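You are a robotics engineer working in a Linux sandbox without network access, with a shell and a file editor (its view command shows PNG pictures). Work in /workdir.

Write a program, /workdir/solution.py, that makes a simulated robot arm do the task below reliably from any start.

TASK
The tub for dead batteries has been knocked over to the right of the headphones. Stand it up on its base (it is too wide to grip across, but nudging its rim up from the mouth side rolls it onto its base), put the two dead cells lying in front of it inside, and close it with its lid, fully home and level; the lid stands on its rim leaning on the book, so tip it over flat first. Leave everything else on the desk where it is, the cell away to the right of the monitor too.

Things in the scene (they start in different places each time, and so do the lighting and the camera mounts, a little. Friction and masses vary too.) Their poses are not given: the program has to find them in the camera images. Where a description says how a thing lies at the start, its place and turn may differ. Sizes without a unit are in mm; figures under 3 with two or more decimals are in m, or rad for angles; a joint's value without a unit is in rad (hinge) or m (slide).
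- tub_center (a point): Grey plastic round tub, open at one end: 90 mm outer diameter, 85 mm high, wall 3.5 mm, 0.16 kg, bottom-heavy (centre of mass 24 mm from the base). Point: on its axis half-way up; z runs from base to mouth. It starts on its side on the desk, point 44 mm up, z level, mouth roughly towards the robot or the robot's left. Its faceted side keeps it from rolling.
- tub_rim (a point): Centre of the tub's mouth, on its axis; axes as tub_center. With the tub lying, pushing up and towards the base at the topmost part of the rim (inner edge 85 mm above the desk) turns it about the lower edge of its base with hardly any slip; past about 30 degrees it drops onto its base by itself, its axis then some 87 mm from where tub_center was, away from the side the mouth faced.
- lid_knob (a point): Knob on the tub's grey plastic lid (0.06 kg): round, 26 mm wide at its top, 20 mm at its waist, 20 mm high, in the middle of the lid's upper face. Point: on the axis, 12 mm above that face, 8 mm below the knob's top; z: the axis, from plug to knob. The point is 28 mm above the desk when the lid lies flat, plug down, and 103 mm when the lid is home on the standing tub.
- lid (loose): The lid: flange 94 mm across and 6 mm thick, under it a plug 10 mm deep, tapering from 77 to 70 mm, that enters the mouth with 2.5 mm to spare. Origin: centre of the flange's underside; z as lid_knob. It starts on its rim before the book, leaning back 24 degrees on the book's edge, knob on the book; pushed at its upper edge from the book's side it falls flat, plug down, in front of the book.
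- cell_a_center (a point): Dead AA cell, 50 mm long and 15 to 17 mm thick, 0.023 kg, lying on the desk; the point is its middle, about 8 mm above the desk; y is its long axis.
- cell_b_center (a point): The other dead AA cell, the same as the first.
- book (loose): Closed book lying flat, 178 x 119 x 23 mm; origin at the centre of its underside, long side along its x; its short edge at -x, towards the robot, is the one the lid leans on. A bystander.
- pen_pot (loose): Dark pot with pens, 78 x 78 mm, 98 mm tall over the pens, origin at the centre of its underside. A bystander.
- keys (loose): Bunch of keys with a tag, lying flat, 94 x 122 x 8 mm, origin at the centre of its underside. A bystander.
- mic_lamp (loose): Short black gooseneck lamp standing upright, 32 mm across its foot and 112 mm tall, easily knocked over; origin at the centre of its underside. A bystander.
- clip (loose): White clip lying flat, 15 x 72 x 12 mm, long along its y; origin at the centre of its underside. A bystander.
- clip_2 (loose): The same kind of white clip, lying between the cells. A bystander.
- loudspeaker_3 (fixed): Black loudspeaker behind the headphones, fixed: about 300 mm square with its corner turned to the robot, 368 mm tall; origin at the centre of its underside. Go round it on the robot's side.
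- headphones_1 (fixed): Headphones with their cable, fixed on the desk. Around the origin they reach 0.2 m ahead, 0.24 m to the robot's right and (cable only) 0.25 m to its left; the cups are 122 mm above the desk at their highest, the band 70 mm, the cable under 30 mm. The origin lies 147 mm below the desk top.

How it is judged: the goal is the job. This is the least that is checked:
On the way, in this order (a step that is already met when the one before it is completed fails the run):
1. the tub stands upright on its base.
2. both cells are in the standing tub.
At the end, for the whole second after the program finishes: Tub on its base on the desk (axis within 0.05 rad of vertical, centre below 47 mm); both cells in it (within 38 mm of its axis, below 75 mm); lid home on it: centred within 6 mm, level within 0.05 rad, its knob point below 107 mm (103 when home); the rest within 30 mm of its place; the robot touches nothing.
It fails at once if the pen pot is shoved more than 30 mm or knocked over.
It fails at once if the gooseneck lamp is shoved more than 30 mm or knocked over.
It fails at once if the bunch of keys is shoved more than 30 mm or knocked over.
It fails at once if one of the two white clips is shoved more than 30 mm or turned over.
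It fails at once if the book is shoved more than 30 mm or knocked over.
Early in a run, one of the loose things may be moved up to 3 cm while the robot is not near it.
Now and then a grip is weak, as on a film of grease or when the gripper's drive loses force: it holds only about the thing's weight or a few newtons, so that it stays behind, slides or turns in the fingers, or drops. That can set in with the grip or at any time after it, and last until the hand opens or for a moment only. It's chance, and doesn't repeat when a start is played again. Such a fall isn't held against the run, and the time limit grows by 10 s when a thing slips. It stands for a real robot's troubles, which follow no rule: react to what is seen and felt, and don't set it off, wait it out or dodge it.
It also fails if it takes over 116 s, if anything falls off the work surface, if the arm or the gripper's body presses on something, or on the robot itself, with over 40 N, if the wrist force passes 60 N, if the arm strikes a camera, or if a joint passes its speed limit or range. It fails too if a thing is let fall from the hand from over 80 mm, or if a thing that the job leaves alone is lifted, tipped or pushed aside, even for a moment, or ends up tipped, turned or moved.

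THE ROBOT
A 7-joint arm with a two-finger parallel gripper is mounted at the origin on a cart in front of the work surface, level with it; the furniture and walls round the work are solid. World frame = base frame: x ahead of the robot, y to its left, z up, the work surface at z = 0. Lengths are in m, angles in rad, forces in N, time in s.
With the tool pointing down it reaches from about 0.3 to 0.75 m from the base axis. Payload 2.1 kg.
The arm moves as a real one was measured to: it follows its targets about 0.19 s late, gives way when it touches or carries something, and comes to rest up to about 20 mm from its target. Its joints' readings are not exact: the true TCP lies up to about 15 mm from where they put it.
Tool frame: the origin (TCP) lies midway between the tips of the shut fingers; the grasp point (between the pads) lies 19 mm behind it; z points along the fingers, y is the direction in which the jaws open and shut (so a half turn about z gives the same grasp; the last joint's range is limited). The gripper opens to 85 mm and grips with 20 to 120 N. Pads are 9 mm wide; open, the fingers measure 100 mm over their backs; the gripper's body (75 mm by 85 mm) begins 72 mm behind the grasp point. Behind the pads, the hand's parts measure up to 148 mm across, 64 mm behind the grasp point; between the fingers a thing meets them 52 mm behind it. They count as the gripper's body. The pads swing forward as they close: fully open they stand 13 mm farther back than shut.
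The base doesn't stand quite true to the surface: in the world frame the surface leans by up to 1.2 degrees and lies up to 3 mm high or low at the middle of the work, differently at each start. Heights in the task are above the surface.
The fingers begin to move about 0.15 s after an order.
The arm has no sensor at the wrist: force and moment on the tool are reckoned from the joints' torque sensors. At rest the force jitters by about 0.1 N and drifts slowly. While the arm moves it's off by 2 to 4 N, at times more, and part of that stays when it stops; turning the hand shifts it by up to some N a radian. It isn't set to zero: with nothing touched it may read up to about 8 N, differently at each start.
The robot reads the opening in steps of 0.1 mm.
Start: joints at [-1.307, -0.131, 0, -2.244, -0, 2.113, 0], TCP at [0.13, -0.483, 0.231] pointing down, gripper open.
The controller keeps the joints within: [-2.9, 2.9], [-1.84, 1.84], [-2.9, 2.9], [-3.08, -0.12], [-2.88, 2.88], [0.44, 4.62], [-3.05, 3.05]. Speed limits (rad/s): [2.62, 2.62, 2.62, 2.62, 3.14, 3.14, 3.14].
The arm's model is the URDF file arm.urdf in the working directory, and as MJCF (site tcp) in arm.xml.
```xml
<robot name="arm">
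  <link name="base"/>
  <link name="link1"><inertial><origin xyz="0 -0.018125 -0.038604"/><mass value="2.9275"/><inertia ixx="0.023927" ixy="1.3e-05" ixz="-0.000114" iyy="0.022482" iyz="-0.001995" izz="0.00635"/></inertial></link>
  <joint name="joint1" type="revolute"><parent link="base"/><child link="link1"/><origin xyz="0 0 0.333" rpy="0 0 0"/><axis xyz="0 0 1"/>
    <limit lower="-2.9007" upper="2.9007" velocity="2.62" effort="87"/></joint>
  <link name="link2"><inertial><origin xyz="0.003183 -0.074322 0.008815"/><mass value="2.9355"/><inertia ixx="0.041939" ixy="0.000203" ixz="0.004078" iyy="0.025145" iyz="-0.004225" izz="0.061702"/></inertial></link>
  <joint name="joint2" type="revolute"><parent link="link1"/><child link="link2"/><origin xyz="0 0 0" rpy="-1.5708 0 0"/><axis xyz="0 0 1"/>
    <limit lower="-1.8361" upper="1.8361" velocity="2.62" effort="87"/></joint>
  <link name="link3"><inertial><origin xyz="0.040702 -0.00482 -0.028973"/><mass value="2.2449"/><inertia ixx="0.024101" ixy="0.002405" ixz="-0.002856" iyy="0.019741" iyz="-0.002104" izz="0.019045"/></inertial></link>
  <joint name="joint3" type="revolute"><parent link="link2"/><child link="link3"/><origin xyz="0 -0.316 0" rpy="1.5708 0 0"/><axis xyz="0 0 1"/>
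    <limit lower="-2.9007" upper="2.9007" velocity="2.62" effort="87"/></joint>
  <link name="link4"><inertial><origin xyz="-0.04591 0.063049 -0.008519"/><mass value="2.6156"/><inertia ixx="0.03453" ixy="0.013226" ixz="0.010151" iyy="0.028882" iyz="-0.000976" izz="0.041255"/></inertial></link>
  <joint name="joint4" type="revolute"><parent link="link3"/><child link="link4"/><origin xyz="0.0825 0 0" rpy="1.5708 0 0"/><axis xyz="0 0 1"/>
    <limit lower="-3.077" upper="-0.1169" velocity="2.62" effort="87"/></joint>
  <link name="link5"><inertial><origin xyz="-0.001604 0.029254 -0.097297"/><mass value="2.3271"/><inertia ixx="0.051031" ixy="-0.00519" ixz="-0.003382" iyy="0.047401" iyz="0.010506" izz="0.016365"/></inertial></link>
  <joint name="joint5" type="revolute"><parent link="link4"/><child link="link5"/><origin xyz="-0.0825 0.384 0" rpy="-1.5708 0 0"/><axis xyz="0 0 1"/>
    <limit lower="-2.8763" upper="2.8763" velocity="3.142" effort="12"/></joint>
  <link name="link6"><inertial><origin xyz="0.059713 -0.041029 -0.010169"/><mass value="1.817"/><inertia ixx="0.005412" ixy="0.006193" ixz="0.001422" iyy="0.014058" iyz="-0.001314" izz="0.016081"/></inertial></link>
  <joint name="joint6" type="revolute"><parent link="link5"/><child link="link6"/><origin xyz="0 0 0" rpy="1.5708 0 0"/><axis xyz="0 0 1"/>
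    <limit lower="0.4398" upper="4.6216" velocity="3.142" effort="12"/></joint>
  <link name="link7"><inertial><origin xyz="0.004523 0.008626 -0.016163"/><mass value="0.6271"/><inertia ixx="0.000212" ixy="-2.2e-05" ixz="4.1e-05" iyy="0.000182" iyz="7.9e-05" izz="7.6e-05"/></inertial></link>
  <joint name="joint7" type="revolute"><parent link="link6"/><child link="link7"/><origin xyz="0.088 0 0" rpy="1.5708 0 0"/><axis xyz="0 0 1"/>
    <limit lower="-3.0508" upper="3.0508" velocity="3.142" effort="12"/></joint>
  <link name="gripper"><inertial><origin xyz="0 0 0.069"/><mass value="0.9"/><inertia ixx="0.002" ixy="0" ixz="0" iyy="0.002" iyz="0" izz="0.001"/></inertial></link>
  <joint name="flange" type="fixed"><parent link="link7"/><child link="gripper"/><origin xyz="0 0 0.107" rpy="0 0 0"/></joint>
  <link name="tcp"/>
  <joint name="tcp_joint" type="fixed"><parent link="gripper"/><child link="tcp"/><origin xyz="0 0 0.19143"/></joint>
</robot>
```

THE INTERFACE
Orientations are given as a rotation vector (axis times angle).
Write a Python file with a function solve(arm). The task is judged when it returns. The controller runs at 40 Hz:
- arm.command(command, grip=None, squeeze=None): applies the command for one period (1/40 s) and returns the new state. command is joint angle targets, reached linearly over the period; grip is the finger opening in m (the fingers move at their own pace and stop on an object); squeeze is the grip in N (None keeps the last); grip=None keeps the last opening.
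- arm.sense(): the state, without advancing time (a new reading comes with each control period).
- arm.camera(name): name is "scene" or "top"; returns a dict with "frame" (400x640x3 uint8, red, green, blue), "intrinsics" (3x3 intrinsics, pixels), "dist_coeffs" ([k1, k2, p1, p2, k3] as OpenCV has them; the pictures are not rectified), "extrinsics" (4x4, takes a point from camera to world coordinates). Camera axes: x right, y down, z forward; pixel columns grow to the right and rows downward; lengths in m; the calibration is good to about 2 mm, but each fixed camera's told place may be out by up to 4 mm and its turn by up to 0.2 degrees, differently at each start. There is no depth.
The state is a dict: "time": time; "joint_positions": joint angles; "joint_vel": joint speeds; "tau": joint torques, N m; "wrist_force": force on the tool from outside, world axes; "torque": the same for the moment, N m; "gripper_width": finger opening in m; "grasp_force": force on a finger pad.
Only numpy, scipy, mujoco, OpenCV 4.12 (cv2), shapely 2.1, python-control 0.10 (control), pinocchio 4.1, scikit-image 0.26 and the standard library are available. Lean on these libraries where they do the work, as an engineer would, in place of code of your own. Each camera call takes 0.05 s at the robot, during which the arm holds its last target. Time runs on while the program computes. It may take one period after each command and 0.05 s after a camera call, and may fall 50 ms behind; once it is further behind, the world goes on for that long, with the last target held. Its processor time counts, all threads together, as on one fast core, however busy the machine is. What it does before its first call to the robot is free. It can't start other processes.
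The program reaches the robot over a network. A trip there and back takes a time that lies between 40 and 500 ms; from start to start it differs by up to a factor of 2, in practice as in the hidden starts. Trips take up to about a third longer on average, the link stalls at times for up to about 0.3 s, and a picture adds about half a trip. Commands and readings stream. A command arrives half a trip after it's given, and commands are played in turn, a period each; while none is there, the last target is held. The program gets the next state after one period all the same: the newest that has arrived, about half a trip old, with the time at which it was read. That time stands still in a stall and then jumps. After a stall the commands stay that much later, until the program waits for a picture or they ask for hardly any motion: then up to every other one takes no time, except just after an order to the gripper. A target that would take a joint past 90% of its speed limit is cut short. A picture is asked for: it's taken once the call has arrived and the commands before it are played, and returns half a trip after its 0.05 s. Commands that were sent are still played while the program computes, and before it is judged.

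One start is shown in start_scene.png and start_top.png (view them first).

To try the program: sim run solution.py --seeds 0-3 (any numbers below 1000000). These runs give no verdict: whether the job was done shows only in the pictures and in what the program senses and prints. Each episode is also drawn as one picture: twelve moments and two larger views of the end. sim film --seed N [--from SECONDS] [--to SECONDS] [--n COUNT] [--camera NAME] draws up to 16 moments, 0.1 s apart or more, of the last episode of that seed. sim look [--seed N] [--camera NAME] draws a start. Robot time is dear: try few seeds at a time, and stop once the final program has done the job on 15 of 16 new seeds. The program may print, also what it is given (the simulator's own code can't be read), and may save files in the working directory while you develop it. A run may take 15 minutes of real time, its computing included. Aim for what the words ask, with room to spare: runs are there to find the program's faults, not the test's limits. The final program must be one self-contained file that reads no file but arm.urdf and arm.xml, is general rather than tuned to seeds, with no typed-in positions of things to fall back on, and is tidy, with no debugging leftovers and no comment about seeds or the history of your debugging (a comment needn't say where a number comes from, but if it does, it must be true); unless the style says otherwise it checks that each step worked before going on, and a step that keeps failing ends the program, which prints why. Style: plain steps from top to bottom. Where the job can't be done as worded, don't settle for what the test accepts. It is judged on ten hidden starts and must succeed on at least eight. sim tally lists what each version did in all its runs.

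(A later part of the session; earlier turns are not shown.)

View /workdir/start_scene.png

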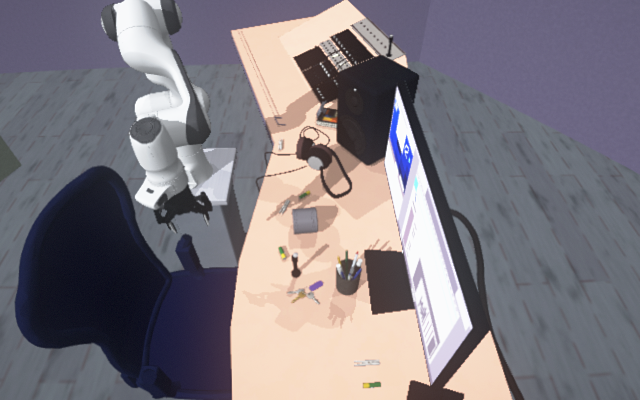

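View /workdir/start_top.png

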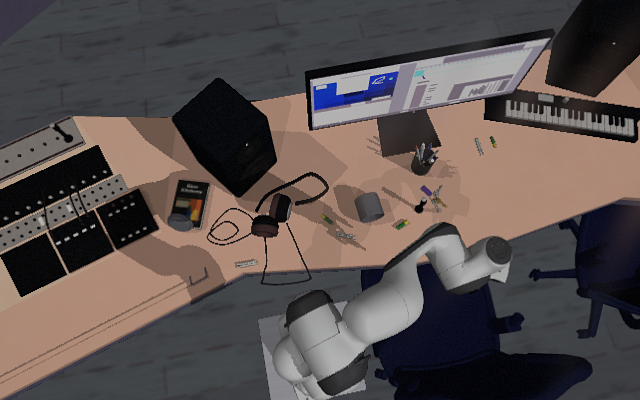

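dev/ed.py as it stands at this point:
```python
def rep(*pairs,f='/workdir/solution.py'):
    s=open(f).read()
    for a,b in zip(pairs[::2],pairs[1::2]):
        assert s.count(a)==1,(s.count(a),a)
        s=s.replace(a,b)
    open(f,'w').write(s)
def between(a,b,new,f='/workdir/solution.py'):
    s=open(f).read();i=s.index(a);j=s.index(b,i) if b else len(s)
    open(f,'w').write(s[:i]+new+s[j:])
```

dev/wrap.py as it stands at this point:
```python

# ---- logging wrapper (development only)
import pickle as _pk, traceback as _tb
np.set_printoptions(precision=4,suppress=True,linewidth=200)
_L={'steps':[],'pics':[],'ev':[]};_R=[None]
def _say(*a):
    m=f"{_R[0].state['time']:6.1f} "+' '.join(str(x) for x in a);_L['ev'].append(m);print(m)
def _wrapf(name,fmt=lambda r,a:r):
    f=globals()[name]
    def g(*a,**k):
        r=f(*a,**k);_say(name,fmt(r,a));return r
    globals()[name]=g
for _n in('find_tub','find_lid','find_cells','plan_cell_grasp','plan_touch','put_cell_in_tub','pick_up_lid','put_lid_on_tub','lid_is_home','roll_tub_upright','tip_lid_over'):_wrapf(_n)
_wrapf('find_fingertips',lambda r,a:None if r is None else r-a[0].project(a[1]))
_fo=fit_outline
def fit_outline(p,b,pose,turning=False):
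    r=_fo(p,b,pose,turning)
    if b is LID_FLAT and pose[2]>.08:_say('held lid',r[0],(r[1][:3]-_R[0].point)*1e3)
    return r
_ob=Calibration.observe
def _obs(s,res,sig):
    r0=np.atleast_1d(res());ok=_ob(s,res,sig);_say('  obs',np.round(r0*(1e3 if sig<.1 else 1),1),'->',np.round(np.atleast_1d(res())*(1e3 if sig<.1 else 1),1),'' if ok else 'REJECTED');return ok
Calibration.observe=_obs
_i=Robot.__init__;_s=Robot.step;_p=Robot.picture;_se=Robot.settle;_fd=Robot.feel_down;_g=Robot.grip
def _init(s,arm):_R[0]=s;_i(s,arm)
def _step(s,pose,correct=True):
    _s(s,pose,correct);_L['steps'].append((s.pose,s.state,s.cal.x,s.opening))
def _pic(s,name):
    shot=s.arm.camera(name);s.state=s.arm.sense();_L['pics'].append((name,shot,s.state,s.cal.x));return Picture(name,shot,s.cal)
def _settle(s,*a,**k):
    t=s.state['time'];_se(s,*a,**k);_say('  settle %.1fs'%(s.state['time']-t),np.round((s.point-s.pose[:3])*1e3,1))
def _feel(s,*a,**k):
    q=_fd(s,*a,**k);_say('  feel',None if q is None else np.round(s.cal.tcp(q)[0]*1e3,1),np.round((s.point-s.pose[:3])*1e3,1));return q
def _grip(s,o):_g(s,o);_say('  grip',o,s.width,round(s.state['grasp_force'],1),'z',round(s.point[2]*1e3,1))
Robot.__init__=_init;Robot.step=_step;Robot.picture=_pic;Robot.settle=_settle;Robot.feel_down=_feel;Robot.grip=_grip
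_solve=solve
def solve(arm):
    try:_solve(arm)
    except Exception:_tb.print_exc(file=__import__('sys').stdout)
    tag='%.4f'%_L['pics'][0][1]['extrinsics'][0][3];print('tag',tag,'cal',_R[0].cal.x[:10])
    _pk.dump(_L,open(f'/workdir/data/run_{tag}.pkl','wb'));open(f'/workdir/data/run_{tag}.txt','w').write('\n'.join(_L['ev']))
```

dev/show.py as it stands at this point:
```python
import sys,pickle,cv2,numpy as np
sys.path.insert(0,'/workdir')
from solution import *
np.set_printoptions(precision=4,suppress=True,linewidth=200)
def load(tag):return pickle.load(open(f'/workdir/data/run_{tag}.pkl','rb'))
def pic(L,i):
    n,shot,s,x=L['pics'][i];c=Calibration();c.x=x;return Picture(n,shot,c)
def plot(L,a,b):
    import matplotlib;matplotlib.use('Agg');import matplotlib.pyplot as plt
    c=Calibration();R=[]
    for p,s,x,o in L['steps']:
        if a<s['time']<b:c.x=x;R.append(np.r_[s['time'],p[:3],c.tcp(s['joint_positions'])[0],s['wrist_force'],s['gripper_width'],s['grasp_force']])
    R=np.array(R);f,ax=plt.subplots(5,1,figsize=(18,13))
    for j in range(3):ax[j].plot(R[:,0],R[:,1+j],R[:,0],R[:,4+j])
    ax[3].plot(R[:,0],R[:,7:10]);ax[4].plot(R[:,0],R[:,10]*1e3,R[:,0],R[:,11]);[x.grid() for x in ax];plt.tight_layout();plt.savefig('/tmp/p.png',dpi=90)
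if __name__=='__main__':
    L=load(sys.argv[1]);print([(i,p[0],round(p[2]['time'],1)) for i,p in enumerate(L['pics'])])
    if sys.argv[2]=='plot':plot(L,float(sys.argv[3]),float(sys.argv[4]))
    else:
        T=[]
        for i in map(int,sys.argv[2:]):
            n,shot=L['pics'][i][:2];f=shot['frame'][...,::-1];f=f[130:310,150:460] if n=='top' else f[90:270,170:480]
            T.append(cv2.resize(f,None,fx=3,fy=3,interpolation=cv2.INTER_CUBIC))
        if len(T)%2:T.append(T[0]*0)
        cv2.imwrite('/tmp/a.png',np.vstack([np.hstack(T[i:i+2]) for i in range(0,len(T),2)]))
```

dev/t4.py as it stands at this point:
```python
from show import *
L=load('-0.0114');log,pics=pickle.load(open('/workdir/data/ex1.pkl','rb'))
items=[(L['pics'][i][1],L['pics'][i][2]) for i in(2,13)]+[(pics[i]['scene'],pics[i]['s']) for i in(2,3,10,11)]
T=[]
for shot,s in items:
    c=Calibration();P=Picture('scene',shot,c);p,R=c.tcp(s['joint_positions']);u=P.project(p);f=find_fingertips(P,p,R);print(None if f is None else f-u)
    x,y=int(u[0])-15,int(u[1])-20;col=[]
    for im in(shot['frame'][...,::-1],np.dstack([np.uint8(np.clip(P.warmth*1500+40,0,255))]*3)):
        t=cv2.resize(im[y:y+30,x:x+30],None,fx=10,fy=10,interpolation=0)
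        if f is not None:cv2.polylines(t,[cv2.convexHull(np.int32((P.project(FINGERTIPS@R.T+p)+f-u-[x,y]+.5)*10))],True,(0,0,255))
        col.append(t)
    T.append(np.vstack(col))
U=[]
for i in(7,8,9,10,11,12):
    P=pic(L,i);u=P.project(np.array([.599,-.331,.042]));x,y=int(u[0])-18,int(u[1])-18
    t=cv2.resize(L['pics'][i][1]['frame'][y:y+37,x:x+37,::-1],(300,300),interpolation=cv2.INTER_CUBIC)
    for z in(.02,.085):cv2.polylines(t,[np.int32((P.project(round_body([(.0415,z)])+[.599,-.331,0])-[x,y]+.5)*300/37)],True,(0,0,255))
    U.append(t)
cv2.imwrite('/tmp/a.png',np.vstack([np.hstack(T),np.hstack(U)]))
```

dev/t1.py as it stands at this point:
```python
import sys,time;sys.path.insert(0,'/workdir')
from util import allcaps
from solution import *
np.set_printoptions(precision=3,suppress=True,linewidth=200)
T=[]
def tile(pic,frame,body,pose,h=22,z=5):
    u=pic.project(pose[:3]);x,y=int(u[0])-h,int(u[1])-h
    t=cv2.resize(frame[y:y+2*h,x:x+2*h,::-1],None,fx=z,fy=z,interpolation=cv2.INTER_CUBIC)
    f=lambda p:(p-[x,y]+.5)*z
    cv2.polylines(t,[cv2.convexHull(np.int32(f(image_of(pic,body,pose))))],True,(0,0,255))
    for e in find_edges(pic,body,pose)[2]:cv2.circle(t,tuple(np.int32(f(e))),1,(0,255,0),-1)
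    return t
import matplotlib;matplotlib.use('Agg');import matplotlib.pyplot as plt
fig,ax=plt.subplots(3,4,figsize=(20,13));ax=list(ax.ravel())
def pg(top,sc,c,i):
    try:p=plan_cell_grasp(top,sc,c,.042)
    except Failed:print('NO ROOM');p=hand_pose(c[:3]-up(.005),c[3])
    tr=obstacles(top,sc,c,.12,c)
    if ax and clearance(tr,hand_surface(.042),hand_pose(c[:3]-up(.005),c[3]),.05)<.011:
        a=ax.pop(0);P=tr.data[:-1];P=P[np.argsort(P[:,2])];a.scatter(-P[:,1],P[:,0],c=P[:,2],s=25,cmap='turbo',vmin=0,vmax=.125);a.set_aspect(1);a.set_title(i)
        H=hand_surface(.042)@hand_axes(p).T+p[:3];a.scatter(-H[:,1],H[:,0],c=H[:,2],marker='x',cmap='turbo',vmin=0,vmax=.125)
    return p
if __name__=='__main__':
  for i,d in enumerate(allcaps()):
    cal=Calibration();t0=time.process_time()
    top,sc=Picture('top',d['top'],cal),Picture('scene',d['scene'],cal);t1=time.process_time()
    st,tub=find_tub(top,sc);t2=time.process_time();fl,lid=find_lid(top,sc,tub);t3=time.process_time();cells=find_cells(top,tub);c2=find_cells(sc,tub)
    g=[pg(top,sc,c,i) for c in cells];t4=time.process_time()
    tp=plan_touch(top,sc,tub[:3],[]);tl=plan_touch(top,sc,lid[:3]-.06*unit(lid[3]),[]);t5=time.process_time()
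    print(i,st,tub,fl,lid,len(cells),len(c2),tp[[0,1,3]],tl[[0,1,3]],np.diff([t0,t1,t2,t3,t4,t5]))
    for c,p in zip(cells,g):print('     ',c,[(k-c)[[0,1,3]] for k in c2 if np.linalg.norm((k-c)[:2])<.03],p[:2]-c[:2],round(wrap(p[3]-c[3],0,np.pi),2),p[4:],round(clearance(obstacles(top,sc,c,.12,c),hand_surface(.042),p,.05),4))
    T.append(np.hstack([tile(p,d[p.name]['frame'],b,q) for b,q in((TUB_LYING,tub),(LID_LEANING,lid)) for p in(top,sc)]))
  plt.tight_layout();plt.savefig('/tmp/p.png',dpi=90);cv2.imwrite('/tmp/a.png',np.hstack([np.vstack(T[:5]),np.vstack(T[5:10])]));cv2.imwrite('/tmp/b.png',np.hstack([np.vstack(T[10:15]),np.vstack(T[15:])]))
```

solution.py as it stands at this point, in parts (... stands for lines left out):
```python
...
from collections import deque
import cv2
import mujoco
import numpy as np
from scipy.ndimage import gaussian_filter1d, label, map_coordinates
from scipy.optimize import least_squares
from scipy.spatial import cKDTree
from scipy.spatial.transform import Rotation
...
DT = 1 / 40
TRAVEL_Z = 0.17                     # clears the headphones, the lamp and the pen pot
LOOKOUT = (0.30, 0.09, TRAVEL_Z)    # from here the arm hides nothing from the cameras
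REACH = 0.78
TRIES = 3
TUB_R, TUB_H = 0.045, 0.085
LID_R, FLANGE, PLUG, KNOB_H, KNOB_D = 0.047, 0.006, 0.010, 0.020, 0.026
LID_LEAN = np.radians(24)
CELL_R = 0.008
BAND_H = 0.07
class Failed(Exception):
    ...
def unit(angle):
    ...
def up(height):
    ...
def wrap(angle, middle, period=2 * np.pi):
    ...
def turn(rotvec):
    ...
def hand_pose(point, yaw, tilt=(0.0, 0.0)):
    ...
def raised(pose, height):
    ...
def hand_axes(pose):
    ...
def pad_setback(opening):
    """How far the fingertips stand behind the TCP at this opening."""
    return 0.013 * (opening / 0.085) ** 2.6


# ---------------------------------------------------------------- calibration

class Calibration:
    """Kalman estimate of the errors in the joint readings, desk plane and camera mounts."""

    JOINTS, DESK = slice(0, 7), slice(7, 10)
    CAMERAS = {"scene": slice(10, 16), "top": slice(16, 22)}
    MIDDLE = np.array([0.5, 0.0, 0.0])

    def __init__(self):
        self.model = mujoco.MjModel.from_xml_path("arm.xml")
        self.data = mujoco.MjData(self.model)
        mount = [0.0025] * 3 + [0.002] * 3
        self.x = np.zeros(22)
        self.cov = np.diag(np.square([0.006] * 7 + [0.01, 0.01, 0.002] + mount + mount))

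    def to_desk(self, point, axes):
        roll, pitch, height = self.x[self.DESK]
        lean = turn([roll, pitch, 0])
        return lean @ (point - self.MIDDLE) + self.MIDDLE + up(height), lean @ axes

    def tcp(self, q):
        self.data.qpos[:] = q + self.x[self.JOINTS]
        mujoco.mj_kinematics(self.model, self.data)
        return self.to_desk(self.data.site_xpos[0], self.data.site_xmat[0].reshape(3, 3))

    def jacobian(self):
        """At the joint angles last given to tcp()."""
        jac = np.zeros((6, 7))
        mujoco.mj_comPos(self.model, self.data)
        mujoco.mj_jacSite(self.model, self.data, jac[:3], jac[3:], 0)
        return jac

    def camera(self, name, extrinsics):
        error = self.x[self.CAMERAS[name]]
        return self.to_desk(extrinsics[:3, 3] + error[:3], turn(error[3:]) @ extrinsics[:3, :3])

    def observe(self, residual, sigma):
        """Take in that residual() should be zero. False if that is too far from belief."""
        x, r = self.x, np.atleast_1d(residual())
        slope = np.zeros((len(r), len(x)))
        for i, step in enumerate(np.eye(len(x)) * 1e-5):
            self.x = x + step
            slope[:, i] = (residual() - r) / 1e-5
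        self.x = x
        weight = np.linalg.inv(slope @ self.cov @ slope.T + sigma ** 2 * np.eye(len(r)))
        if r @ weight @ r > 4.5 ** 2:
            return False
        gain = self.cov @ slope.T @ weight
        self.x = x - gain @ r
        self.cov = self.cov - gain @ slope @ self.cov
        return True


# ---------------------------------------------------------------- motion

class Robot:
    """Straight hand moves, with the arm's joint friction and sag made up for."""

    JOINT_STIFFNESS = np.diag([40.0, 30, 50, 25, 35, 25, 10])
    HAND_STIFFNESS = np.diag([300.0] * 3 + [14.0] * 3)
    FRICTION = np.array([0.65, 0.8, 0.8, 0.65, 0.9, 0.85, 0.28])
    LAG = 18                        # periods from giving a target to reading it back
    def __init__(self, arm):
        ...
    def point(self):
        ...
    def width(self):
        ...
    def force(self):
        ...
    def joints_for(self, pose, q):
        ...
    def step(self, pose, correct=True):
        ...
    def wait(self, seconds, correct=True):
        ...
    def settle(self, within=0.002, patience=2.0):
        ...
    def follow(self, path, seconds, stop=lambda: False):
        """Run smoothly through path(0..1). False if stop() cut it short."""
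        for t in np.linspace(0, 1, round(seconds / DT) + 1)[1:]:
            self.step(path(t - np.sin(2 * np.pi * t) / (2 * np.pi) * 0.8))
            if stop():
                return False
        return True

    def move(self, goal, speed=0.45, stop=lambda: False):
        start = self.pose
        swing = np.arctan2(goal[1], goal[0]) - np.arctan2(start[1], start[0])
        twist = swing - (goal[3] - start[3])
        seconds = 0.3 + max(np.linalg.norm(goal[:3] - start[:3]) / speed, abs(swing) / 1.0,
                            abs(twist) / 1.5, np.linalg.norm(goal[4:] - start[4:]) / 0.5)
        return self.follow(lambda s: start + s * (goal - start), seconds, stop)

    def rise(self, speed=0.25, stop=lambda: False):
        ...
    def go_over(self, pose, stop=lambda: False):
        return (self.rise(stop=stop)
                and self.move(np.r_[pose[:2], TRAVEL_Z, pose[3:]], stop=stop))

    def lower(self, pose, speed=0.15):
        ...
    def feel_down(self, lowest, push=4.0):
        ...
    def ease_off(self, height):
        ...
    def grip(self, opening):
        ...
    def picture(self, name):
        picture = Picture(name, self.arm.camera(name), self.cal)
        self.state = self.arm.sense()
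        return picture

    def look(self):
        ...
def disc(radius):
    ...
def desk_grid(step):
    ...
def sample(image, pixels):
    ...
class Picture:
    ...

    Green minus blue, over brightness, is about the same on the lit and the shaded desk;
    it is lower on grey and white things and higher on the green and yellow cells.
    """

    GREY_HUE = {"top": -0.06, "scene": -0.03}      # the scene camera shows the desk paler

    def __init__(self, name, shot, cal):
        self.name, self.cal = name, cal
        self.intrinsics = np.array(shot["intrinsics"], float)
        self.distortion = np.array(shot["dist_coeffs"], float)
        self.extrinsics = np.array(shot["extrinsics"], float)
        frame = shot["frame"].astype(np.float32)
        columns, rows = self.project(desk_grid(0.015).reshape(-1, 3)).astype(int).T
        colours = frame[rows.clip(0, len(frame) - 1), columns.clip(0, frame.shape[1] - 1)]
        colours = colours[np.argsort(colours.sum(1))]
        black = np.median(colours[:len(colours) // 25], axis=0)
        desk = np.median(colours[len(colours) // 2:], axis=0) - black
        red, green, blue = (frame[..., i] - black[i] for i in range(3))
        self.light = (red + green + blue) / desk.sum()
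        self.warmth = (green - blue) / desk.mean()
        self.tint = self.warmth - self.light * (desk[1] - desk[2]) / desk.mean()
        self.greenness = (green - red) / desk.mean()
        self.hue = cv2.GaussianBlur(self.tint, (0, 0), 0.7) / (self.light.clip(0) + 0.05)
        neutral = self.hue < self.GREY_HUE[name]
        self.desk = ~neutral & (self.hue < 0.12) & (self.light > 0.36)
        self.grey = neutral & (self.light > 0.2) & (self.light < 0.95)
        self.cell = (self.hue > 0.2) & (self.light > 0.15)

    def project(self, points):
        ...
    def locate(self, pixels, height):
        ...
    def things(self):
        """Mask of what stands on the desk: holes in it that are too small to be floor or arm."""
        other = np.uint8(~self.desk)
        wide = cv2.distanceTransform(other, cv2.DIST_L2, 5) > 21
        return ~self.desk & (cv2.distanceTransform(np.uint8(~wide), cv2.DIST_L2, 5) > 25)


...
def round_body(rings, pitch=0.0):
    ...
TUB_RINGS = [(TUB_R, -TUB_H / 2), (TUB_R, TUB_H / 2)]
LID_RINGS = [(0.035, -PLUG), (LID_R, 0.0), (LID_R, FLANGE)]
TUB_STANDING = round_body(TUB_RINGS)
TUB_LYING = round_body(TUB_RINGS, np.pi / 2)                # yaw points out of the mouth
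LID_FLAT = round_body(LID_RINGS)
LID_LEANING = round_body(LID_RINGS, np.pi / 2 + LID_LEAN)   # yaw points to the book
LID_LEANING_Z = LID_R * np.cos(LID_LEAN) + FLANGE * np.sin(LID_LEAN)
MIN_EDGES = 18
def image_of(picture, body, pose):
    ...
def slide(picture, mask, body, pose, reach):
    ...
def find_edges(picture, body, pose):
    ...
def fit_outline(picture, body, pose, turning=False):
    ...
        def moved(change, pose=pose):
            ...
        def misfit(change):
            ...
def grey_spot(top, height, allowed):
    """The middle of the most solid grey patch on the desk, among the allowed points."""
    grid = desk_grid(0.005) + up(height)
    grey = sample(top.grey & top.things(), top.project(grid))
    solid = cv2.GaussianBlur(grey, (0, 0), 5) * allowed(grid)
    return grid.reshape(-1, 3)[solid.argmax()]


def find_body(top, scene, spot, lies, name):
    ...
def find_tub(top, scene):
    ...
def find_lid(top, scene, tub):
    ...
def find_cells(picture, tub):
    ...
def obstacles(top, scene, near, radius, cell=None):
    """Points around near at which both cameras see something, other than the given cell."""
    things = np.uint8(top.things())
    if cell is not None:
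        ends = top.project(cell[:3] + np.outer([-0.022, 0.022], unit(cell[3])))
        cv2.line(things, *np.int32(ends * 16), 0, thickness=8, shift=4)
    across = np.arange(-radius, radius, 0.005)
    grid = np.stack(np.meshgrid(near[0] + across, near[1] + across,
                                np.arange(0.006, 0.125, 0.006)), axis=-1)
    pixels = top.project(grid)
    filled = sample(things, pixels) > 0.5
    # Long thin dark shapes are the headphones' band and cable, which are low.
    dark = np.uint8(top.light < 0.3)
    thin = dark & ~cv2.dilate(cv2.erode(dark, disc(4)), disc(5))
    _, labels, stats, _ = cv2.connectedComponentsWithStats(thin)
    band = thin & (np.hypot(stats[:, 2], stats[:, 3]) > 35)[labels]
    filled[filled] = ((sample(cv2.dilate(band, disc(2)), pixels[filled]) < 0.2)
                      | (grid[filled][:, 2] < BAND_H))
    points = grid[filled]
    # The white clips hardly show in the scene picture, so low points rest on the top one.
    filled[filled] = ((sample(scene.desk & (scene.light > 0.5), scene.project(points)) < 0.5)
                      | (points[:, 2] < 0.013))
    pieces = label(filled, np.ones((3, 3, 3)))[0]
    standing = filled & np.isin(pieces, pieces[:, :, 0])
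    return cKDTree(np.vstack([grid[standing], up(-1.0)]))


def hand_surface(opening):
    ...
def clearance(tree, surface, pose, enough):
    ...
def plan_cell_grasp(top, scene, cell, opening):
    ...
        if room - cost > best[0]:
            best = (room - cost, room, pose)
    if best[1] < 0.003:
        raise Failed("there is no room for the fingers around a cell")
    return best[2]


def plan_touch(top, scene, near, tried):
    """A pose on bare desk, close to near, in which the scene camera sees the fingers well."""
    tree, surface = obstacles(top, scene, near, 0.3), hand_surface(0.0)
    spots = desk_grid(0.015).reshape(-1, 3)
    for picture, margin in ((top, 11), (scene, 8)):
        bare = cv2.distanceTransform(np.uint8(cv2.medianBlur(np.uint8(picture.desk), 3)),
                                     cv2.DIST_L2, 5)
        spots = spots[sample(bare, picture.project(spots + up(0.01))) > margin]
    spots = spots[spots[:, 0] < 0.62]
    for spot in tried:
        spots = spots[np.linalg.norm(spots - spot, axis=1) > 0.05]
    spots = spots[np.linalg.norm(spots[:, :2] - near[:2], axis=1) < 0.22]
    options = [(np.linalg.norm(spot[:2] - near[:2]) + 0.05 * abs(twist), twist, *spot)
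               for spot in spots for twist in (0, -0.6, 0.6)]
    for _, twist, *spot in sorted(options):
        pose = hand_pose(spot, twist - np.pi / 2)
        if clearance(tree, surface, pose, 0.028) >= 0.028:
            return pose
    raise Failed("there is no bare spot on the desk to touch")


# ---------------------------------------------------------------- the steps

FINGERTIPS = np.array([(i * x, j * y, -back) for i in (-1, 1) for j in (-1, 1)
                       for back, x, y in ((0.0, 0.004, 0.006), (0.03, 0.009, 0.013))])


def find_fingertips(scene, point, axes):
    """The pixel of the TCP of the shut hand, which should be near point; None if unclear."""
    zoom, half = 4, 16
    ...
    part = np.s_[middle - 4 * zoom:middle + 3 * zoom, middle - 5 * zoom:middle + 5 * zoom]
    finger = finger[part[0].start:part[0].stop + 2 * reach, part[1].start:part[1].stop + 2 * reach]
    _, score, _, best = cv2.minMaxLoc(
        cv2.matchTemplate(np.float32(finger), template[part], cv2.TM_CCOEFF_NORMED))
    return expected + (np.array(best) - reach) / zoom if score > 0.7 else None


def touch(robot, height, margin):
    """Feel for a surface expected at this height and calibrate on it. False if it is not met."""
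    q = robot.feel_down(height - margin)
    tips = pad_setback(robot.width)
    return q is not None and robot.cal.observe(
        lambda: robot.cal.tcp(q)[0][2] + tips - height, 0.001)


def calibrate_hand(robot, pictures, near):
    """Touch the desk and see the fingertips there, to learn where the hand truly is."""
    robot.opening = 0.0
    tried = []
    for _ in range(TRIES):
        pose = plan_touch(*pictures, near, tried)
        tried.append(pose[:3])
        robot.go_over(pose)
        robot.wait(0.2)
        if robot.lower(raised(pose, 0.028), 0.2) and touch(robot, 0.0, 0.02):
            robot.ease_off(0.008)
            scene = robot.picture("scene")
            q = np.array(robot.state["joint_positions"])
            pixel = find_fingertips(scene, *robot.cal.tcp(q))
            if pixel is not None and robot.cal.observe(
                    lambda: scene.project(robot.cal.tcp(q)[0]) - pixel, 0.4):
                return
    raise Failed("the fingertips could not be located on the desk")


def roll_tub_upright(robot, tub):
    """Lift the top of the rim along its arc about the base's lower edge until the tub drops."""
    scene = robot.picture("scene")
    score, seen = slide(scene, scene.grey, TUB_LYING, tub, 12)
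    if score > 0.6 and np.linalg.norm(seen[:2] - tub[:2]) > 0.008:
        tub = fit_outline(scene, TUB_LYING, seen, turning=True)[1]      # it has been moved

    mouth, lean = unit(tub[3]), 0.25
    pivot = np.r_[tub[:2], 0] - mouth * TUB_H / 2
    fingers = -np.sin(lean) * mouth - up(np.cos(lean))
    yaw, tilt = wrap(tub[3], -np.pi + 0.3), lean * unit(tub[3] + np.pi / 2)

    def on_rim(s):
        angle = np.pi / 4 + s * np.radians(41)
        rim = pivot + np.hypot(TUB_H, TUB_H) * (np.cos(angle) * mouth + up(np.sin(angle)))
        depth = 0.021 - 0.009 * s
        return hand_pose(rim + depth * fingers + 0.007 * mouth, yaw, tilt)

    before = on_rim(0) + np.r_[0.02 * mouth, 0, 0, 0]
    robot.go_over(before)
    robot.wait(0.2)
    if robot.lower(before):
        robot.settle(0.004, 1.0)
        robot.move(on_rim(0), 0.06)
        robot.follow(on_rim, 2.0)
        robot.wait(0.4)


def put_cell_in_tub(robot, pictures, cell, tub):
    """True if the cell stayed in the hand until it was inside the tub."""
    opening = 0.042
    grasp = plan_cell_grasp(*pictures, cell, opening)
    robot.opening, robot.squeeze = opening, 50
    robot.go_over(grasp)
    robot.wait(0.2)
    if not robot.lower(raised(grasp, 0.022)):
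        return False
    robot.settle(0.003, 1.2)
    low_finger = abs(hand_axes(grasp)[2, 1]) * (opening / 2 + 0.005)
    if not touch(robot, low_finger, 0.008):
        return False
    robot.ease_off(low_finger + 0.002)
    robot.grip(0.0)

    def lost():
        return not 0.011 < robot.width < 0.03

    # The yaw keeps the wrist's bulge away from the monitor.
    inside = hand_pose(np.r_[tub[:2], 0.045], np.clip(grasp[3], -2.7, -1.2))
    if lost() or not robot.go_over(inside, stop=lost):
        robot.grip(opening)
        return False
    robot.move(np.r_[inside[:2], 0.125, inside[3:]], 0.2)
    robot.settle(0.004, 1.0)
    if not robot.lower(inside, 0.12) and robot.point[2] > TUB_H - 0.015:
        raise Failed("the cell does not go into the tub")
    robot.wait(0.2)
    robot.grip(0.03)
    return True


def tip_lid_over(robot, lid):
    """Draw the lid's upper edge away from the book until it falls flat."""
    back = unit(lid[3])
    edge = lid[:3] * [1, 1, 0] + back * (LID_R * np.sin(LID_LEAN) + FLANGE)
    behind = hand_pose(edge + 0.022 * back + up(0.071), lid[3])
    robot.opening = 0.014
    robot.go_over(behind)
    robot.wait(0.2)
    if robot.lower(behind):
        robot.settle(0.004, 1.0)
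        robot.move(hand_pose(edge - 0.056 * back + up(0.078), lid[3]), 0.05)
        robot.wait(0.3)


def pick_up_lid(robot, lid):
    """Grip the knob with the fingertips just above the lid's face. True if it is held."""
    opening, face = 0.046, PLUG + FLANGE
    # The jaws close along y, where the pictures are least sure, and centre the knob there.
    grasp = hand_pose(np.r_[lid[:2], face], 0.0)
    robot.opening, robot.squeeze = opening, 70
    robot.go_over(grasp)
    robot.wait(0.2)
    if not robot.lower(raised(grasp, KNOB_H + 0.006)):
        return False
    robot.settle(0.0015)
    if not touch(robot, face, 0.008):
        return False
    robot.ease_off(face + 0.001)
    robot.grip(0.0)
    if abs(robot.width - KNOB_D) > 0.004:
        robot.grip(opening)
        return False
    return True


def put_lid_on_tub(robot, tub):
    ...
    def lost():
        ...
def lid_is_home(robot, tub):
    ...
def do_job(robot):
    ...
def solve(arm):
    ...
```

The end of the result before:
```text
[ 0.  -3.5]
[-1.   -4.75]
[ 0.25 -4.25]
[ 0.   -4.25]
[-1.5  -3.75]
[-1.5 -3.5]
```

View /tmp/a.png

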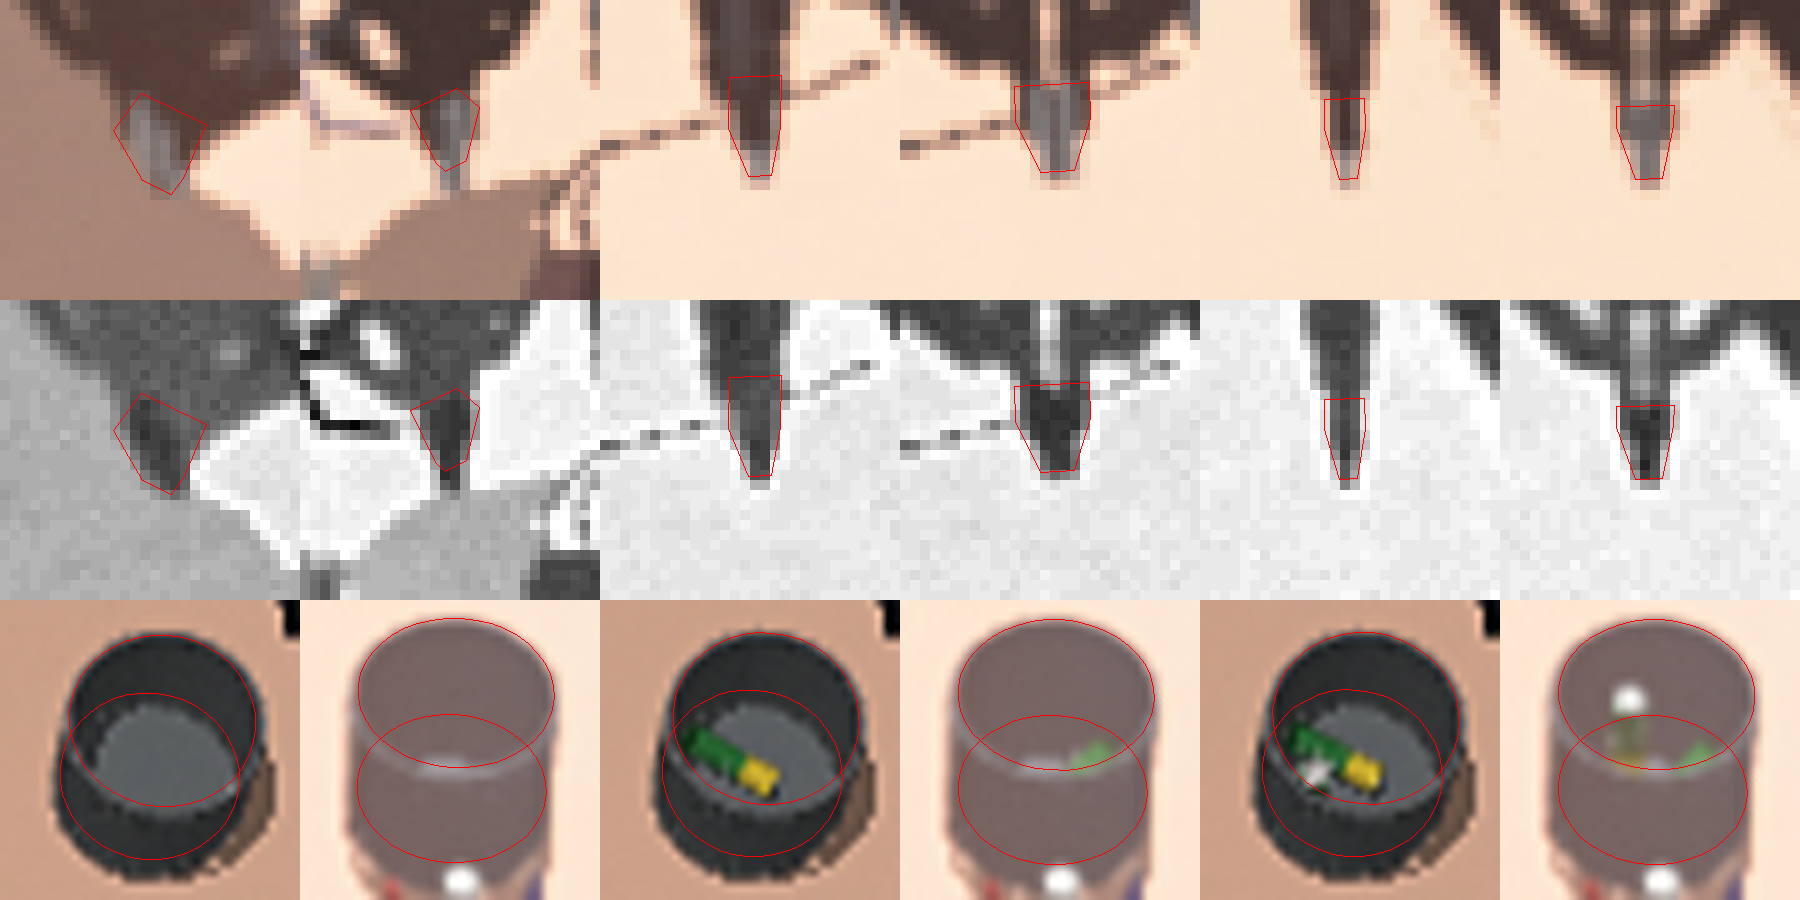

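```bash
cd /workdir/dev; python - <<'E'
from ed import *
rep('''    def jacobian(self):''','''    def skeleton(self, q):
        """Points along the arm from the elbow to the TCP."""
        tcp = self.tcp(q)[0]
        return np.vstack([self.data.xpos[4:], tcp])

    def jacobian(self):''',
'''        picture = Picture(name, self.arm.camera(name), self.cal)
        self.state = self.arm.sense()
        return picture
''','''        shot = self.arm.camera(name)
        self.state = self.arm.sense()
        return Picture(name, shot, self.cal, self.state["joint_positions"])
''',
'def __init__(self, name, shot, cal):','def __init__(self, name, shot, cal, q):','self.name, self.cal = name, cal','self.name, self.cal, self.q = name, cal, np.array(q)',
'''        """Mask of what stands on the desk: holes in it that are too small to be floor or arm."""
        other = np.uint8(~self.desk)
        wide = cv2.distanceTransform(other, cv2.DIST_L2, 5) > 21
        return ~self.desk & (cv2.distanceTransform(np.uint8(~wide), cv2.DIST_L2, 5) > 25)
''','''        """Mask of what stands on the desk: holes in it that are too small to be the floor."""
        wide = cv2.distanceTransform(np.uint8(~self.desk), cv2.DIST_L2, 5) > 21
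        return ~self.desk & (cv2.distanceTransform(np.uint8(~wide), cv2.DIST_L2, 5) > 25)

    def arm(self):
        """Mask of where the arm may be."""
        mask = np.zeros(self.desk.shape, np.uint8)
        cv2.polylines(mask, [np.int32(self.project(self.cal.skeleton(self.q)))], False, 1, 56)
        return mask > 0

    def bare(self, points):
        """How many pixels of bare desk lie around each of these points."""
        desk = cv2.medianBlur(np.uint8(self.desk), 3) & np.uint8(~self.grey)
        return sample(cv2.distanceTransform(desk, cv2.DIST_L2, 5), self.project(points))
''','top.grey & top.things()','top.grey & top.things() & ~top.arm()','things = np.uint8(top.things())','things = np.uint8(top.things() & ~(top.arm() & top.grey))',
'''    def move(self, goal, speed=0.45, stop=lambda: False):
''','''    def move(self, goal, speed=0.45, stop=lambda: False, bow=0.0):
        """Go to goal on a line, whose middle is bowed this far towards the robot's side."""
''','''        return self.follow(lambda s: start + s * (goal - start), seconds, stop)
''','''        aside = np.array([-bow, 0, 0, 0, 0, 0])
        return self.follow(lambda s: start + s * (goal - start) + np.sin(np.pi * s) * aside,
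                           seconds, stop)
''','''        return (self.rise(stop=stop)
                and self.move(np.r_[pose[:2], TRAVEL_Z, pose[3:]], stop=stop))
''','''        """Rise and cross to above pose. Long ways swing clear of the loudspeaker."""
        bow = 0.25 * max(abs(pose[1] - self.pose[1]) - 0.5, 0)
        return (self.rise(stop=stop)
                and self.move(np.r_[pose[:2], TRAVEL_Z, pose[3:]], stop=stop, bow=bow))
''','"""Straight hand moves, with','"""Hand moves, with',
'((0.0, 0.004, 0.006), (0.03, 0.009, 0.013))','((0.001, 0.003, 0.003), (0.03, 0.006, 0.011))')
between('def plan_touch','# ---------------------------------------------------------------- the steps','''def nearest_first(spots, near, tried):
    """The spots close to near, leaving out those close to one already tried."""
    for spot in tried:
        spots = spots[np.linalg.norm(spots[:, :2] - spot[:2], axis=1) > 0.04]
    distance = np.linalg.norm(spots[:, :2] - near[:2], axis=1)
    return spots[np.argsort(distance)[:np.sum(distance < 0.25)]]


def plan_showing(scene, near, tried):
    """A pose close to near in which the scene camera sees the fingertips against bare desk."""
    spots = desk_grid(0.015).reshape(-1, 3) + up(0.145)
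    spots = nearest_first(spots[(spots[:, 0] < 0.56) & (scene.bare(spots) > 9)], near, tried)
    if not len(spots):
        raise Failed("there is no bare desk to see the fingertips against")
    return hand_pose(spots[0], -np.pi / 2)


def plan_touch(top, scene, near, tried):
    """A pose on bare desk, close to near, with room for the shut hand."""
    tree, surface = obstacles(top, scene, near, 0.3), hand_surface(0.0)
    spots = desk_grid(0.015).reshape(-1, 3)
    for spot in nearest_first(spots[(spots[:, 0] < 0.6) & (top.bare(spots) > 11)], near, tried):
        for yaw in (-1.6, -2.2, -2.8, -1.0):
            if clearance(tree, surface, hand_pose(spot, yaw), 0.025) >= 0.025:
                return hand_pose(spot, yaw)
    raise Failed("there is no bare spot on the desk to touch")


def roomiest_yaw(top, scene, point, opening, yaws):
    """The first of the yaws with room for the hand at point, on or in the tub or lid."""
    points = obstacles(top, scene, point, 0.12).data
    tree = cKDTree(points[np.linalg.norm(points[:, :2] - point[:2], axis=1) > 0.065])
    surface = hand_surface(opening)
    return max(yaws, key=lambda yaw: clearance(tree, surface, hand_pose(point, yaw), 0.02))


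''')
between('def calibrate_hand','    mouth, lean = unit','''def tries(count, why):
    """Loop count times; if the loop is not left by then, the job has failed."""
    yield from range(count)
    raise Failed(why)


def calibrate_by_sight(robot, pictures, near):
    """Show the shut fingertips to the scene camera, to learn where the hand truly is."""
    robot.opening, tried = 0.0, []
    for _ in tries(3, "the fingertips could not be made out"):
        pose = plan_showing(pictures[1], near, tried)
        tried.append(pose)
        robot.rise()
        robot.move(pose)
        robot.wait(0.6)
        scene = robot.picture("scene")
        pixel = find_fingertips(scene, *robot.cal.tcp(scene.q))
        if pixel is not None and robot.cal.observe(
                lambda: scene.project(robot.cal.tcp(scene.q)[0]) - pixel, 0.3):
            return


def calibrate_by_touch(robot, pictures, near):
    """Touch the desk, to learn the hand's true height."""
    robot.opening, tried = 0.0, []
    for _ in tries(3, "the desk could not be felt"):
        pose = plan_touch(*pictures, near, tried)
        tried.append(pose)
        robot.go_over(pose)
        robot.wait(0.1)
        if robot.lower(raised(pose, 0.025), 0.2) and touch(robot, 0.0, 0.015):
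            return


def roll_tub_upright(robot, tub):
    """Lift the top of the rim along its arc about the base's lower edge until the tub drops."""
''')
rep('''    robot.go_over(before)
    robot.wait(0.2)
    if robot.lower(before):
        robot.settle(0.004, 1.0)
''','''    robot.opening = 0.0
    robot.go_over(before)
    robot.wait(0.1)
    scene = robot.picture("scene")
    score, seen = slide(scene, scene.grey, TUB_LYING, tub, 12)
    moved = score > 0.6 and np.linalg.norm(seen[:2] - tub[:2]) > 0.009
    if not moved and robot.lower(before):
        robot.wait(0.3)
''','0.021 - 0.009 * s','0.022 - 0.009 * s','def put_cell_in_tub(robot, pictures, cell, tub):\n    """True if the cell stayed in the hand until it was inside the tub."""','def put_cell_in_tub(robot, pictures, cell, tub, side):\n    """Lay the cell to one side of the tub\'s middle. True if it was held until over the tub."""',
'''    grasp = plan_cell_grasp(*pictures, cell, opening)
''','''    grasp = plan_cell_grasp(*pictures, cell, opening)
    # These yaws keep the wrist's bulge away from the monitor.
    middle = np.r_[tub[:2], 0.044]
    yaw = roomiest_yaw(*pictures, middle, opening, (-1.6, -2.1, -1.1, -2.6, -3.1))
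    inside = hand_pose(middle + side * 0.008 * unit(yaw + np.pi / 2), yaw)

''','''    # The yaw keeps the wrist's bulge away from the monitor.
    inside = hand_pose(np.r_[tub[:2], 0.045], np.clip(grasp[3], -2.7, -1.2))
''','','robot.grip(0.03)','robot.grip(robot.width + 0.01)')
between('def pick_up_lid',None,'''def pick_up_lid(robot, pictures, lid):
    """Grip the knob with the fingertips just above the lid's face. True if it is held."""
    opening, face = 0.046, np.r_[lid[:2], lid[2] + FLANGE]
    # At yaw 0 the jaws close along y, where the pictures are least sure, and centre the knob.
    grasp = hand_pose(face, roomiest_yaw(*pictures, face, opening, (0.0, -0.8, -1.6, -2.4)))
    robot.opening, robot.squeeze = opening, 70
    robot.go_over(grasp)
    robot.wait(0.2)
    if not robot.lower(raised(grasp, KNOB_H + 0.006)):
        return False
    robot.settle(0.002)
    if not touch(robot, face[2], 0.008):
        return False
    robot.ease_off(face[2] + 0.001)
    robot.grip(0.0)
    if abs(robot.width - KNOB_D) > 0.004:
        robot.grip(opening)
        return False
    return True


def put_lid_on_tub(robot, tub):
    """Carry the lid over, see how it sits in the hand, and press it into the mouth."""
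    def lost():
        return robot.width < KNOB_D - 0.008

    # This yaw keeps the wrist's bulge away from the monitor and out of the picture.
    over = hand_pose(np.r_[tub[:2], TRAVEL_Z], -np.pi)
    if not robot.go_over(over, stop=lost):
        return False
    robot.wait(0.6)
    scene = robot.picture("scene")
    if lost():
        return False
    hand = robot.point
    held = np.r_[hand - up(FLANGE + 0.001), 0]
    edges, held = fit_outline(scene, LID_FLAT, held)
    if edges >= MIN_EDGES:
        over[:2] -= held[:2] - hand[:2]

    robot.move(np.r_[over[:2], TUB_H + PLUG + FLANGE + 0.012, over[3:]], 0.12)
    robot.settle(0.0015, 2.5)
    robot.feel_down(TUB_H, push=6.0)
    robot.ease_off(robot.point[2])
    robot.grip(0.046)
    return True


def lid_is_home(robot, tub):
    """Press on the knob with the shut fingers and compare its height with that at home."""
    home = TUB_H + FLANGE + KNOB_H
    robot.move(np.r_[robot.pose[:2], home + 0.024, robot.pose[3:]], 0.15)
    robot.wait(0.1)
    robot.grip(0.006)
    q = robot.feel_down(home - 0.005, push=6.0)
    return q is not None and abs(robot.cal.tcp(q)[0][2] - home) < 0.003


def do_job(robot):
    # Learn where the hand truly is, close to the tub.
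    pictures = robot.look()
    standing, tub = find_tub(*pictures)
    calibrate_by_sight(robot, pictures, tub)
    calibrate_by_touch(robot, pictures, tub)

    # Stand the tub up.
    standing, tub = find_tub(*pictures)
    for _ in tries(4, "the tub would not stand up"):
        roll_tub_upright(robot, tub)
        pictures = robot.look()
        standing, tub = find_tub(*pictures)
        if standing:
            break

    # Put the cells in.
    delivered = 0
    for _ in tries(7, "the cells could not be put in the tub"):
        cells = find_cells(pictures[0], tub)
        if not cells:
            break
        delivered += put_cell_in_tub(robot, pictures, cells[0], tub, 1 if delivered else -1)
        pictures = robot.look()
        standing, tub = find_tub(*pictures)

    # Tip the lid over flat.
    flat, lid = find_lid(*pictures, tub)
    calibrate_by_sight(robot, pictures, lid[:3] - 0.06 * unit(lid[3]))
    flat, lid = find_lid(*pictures, tub)
    for _ in tries(4, "the lid would not fall flat"):
        if flat:
            break
        tip_lid_over(robot, lid)
        pictures = robot.look()
        flat, lid = find_lid(*pictures, tub)

    for _ in tries(3, "the lid could not be put on the tub"):
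        standing, tub = find_tub(*pictures)
        if pick_up_lid(robot, pictures, lid) and put_lid_on_tub(robot, tub):
            break
        pictures = robot.look()
        flat, lid = find_lid(*pictures, tub)
    lid_is_home(robot, tub)
    robot.look()


def solve(arm):
    robot = Robot(arm)
    try:
        do_job(robot)
    except Failed as reason:
        print(f"Stopped: {reason}.")
''')
rep('def touch(robot','def touch(robot')
rep("Picture(name,shot,s.cal)","Picture(name,shot,s.cal,s.state['joint_positions'])","'plan_touch',","'plan_touch','plan_showing','roomiest_yaw',",f='wrap.py')
rep("Picture(n,shot,c)","Picture(n,shot,c,s['joint_positions'])",f='show.py')
rep("Picture('scene',shot,c)","Picture('scene',shot,c,s['joint_positions'])",f='t4.py')
E
python t4.py; python - <<'E'
from show import *
L=load('-0.0114');t,s=pic(L,11),pic(L,12);st,tub=find_tub(t,s);fl,lid=find_lid(t,s,tub);print(lid,plan_showing(s,lid[:3]-.06*unit(lid[3]),[]),plan_showing(s,tub,[]),roomiest_yaw(t,s,tub[:3],.042,(-1.6,-2.1)))
f=L['pics'][11][1]['frame'].copy();f[t.arm(),1]=200;cv2.imwrite('/tmp/b.png',f[...,::-1])
E
```

View /tmp/b.png

```text
[ 0.25 -2.5 ]
[-1.  -3.5]
[ 0.25 -3.  ]
[ 0.25 -3.25]
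[-1.5 -3. ]
[-1.5 -3. ]
[ 0.4825  0.3827  0.0454 -0.2407] [ 0.43    0.4     0.145  -1.5708  0.      0.    ] [ 0.535  -0.335   0.145  -1.5708  0.      0.    ] -1.6
```

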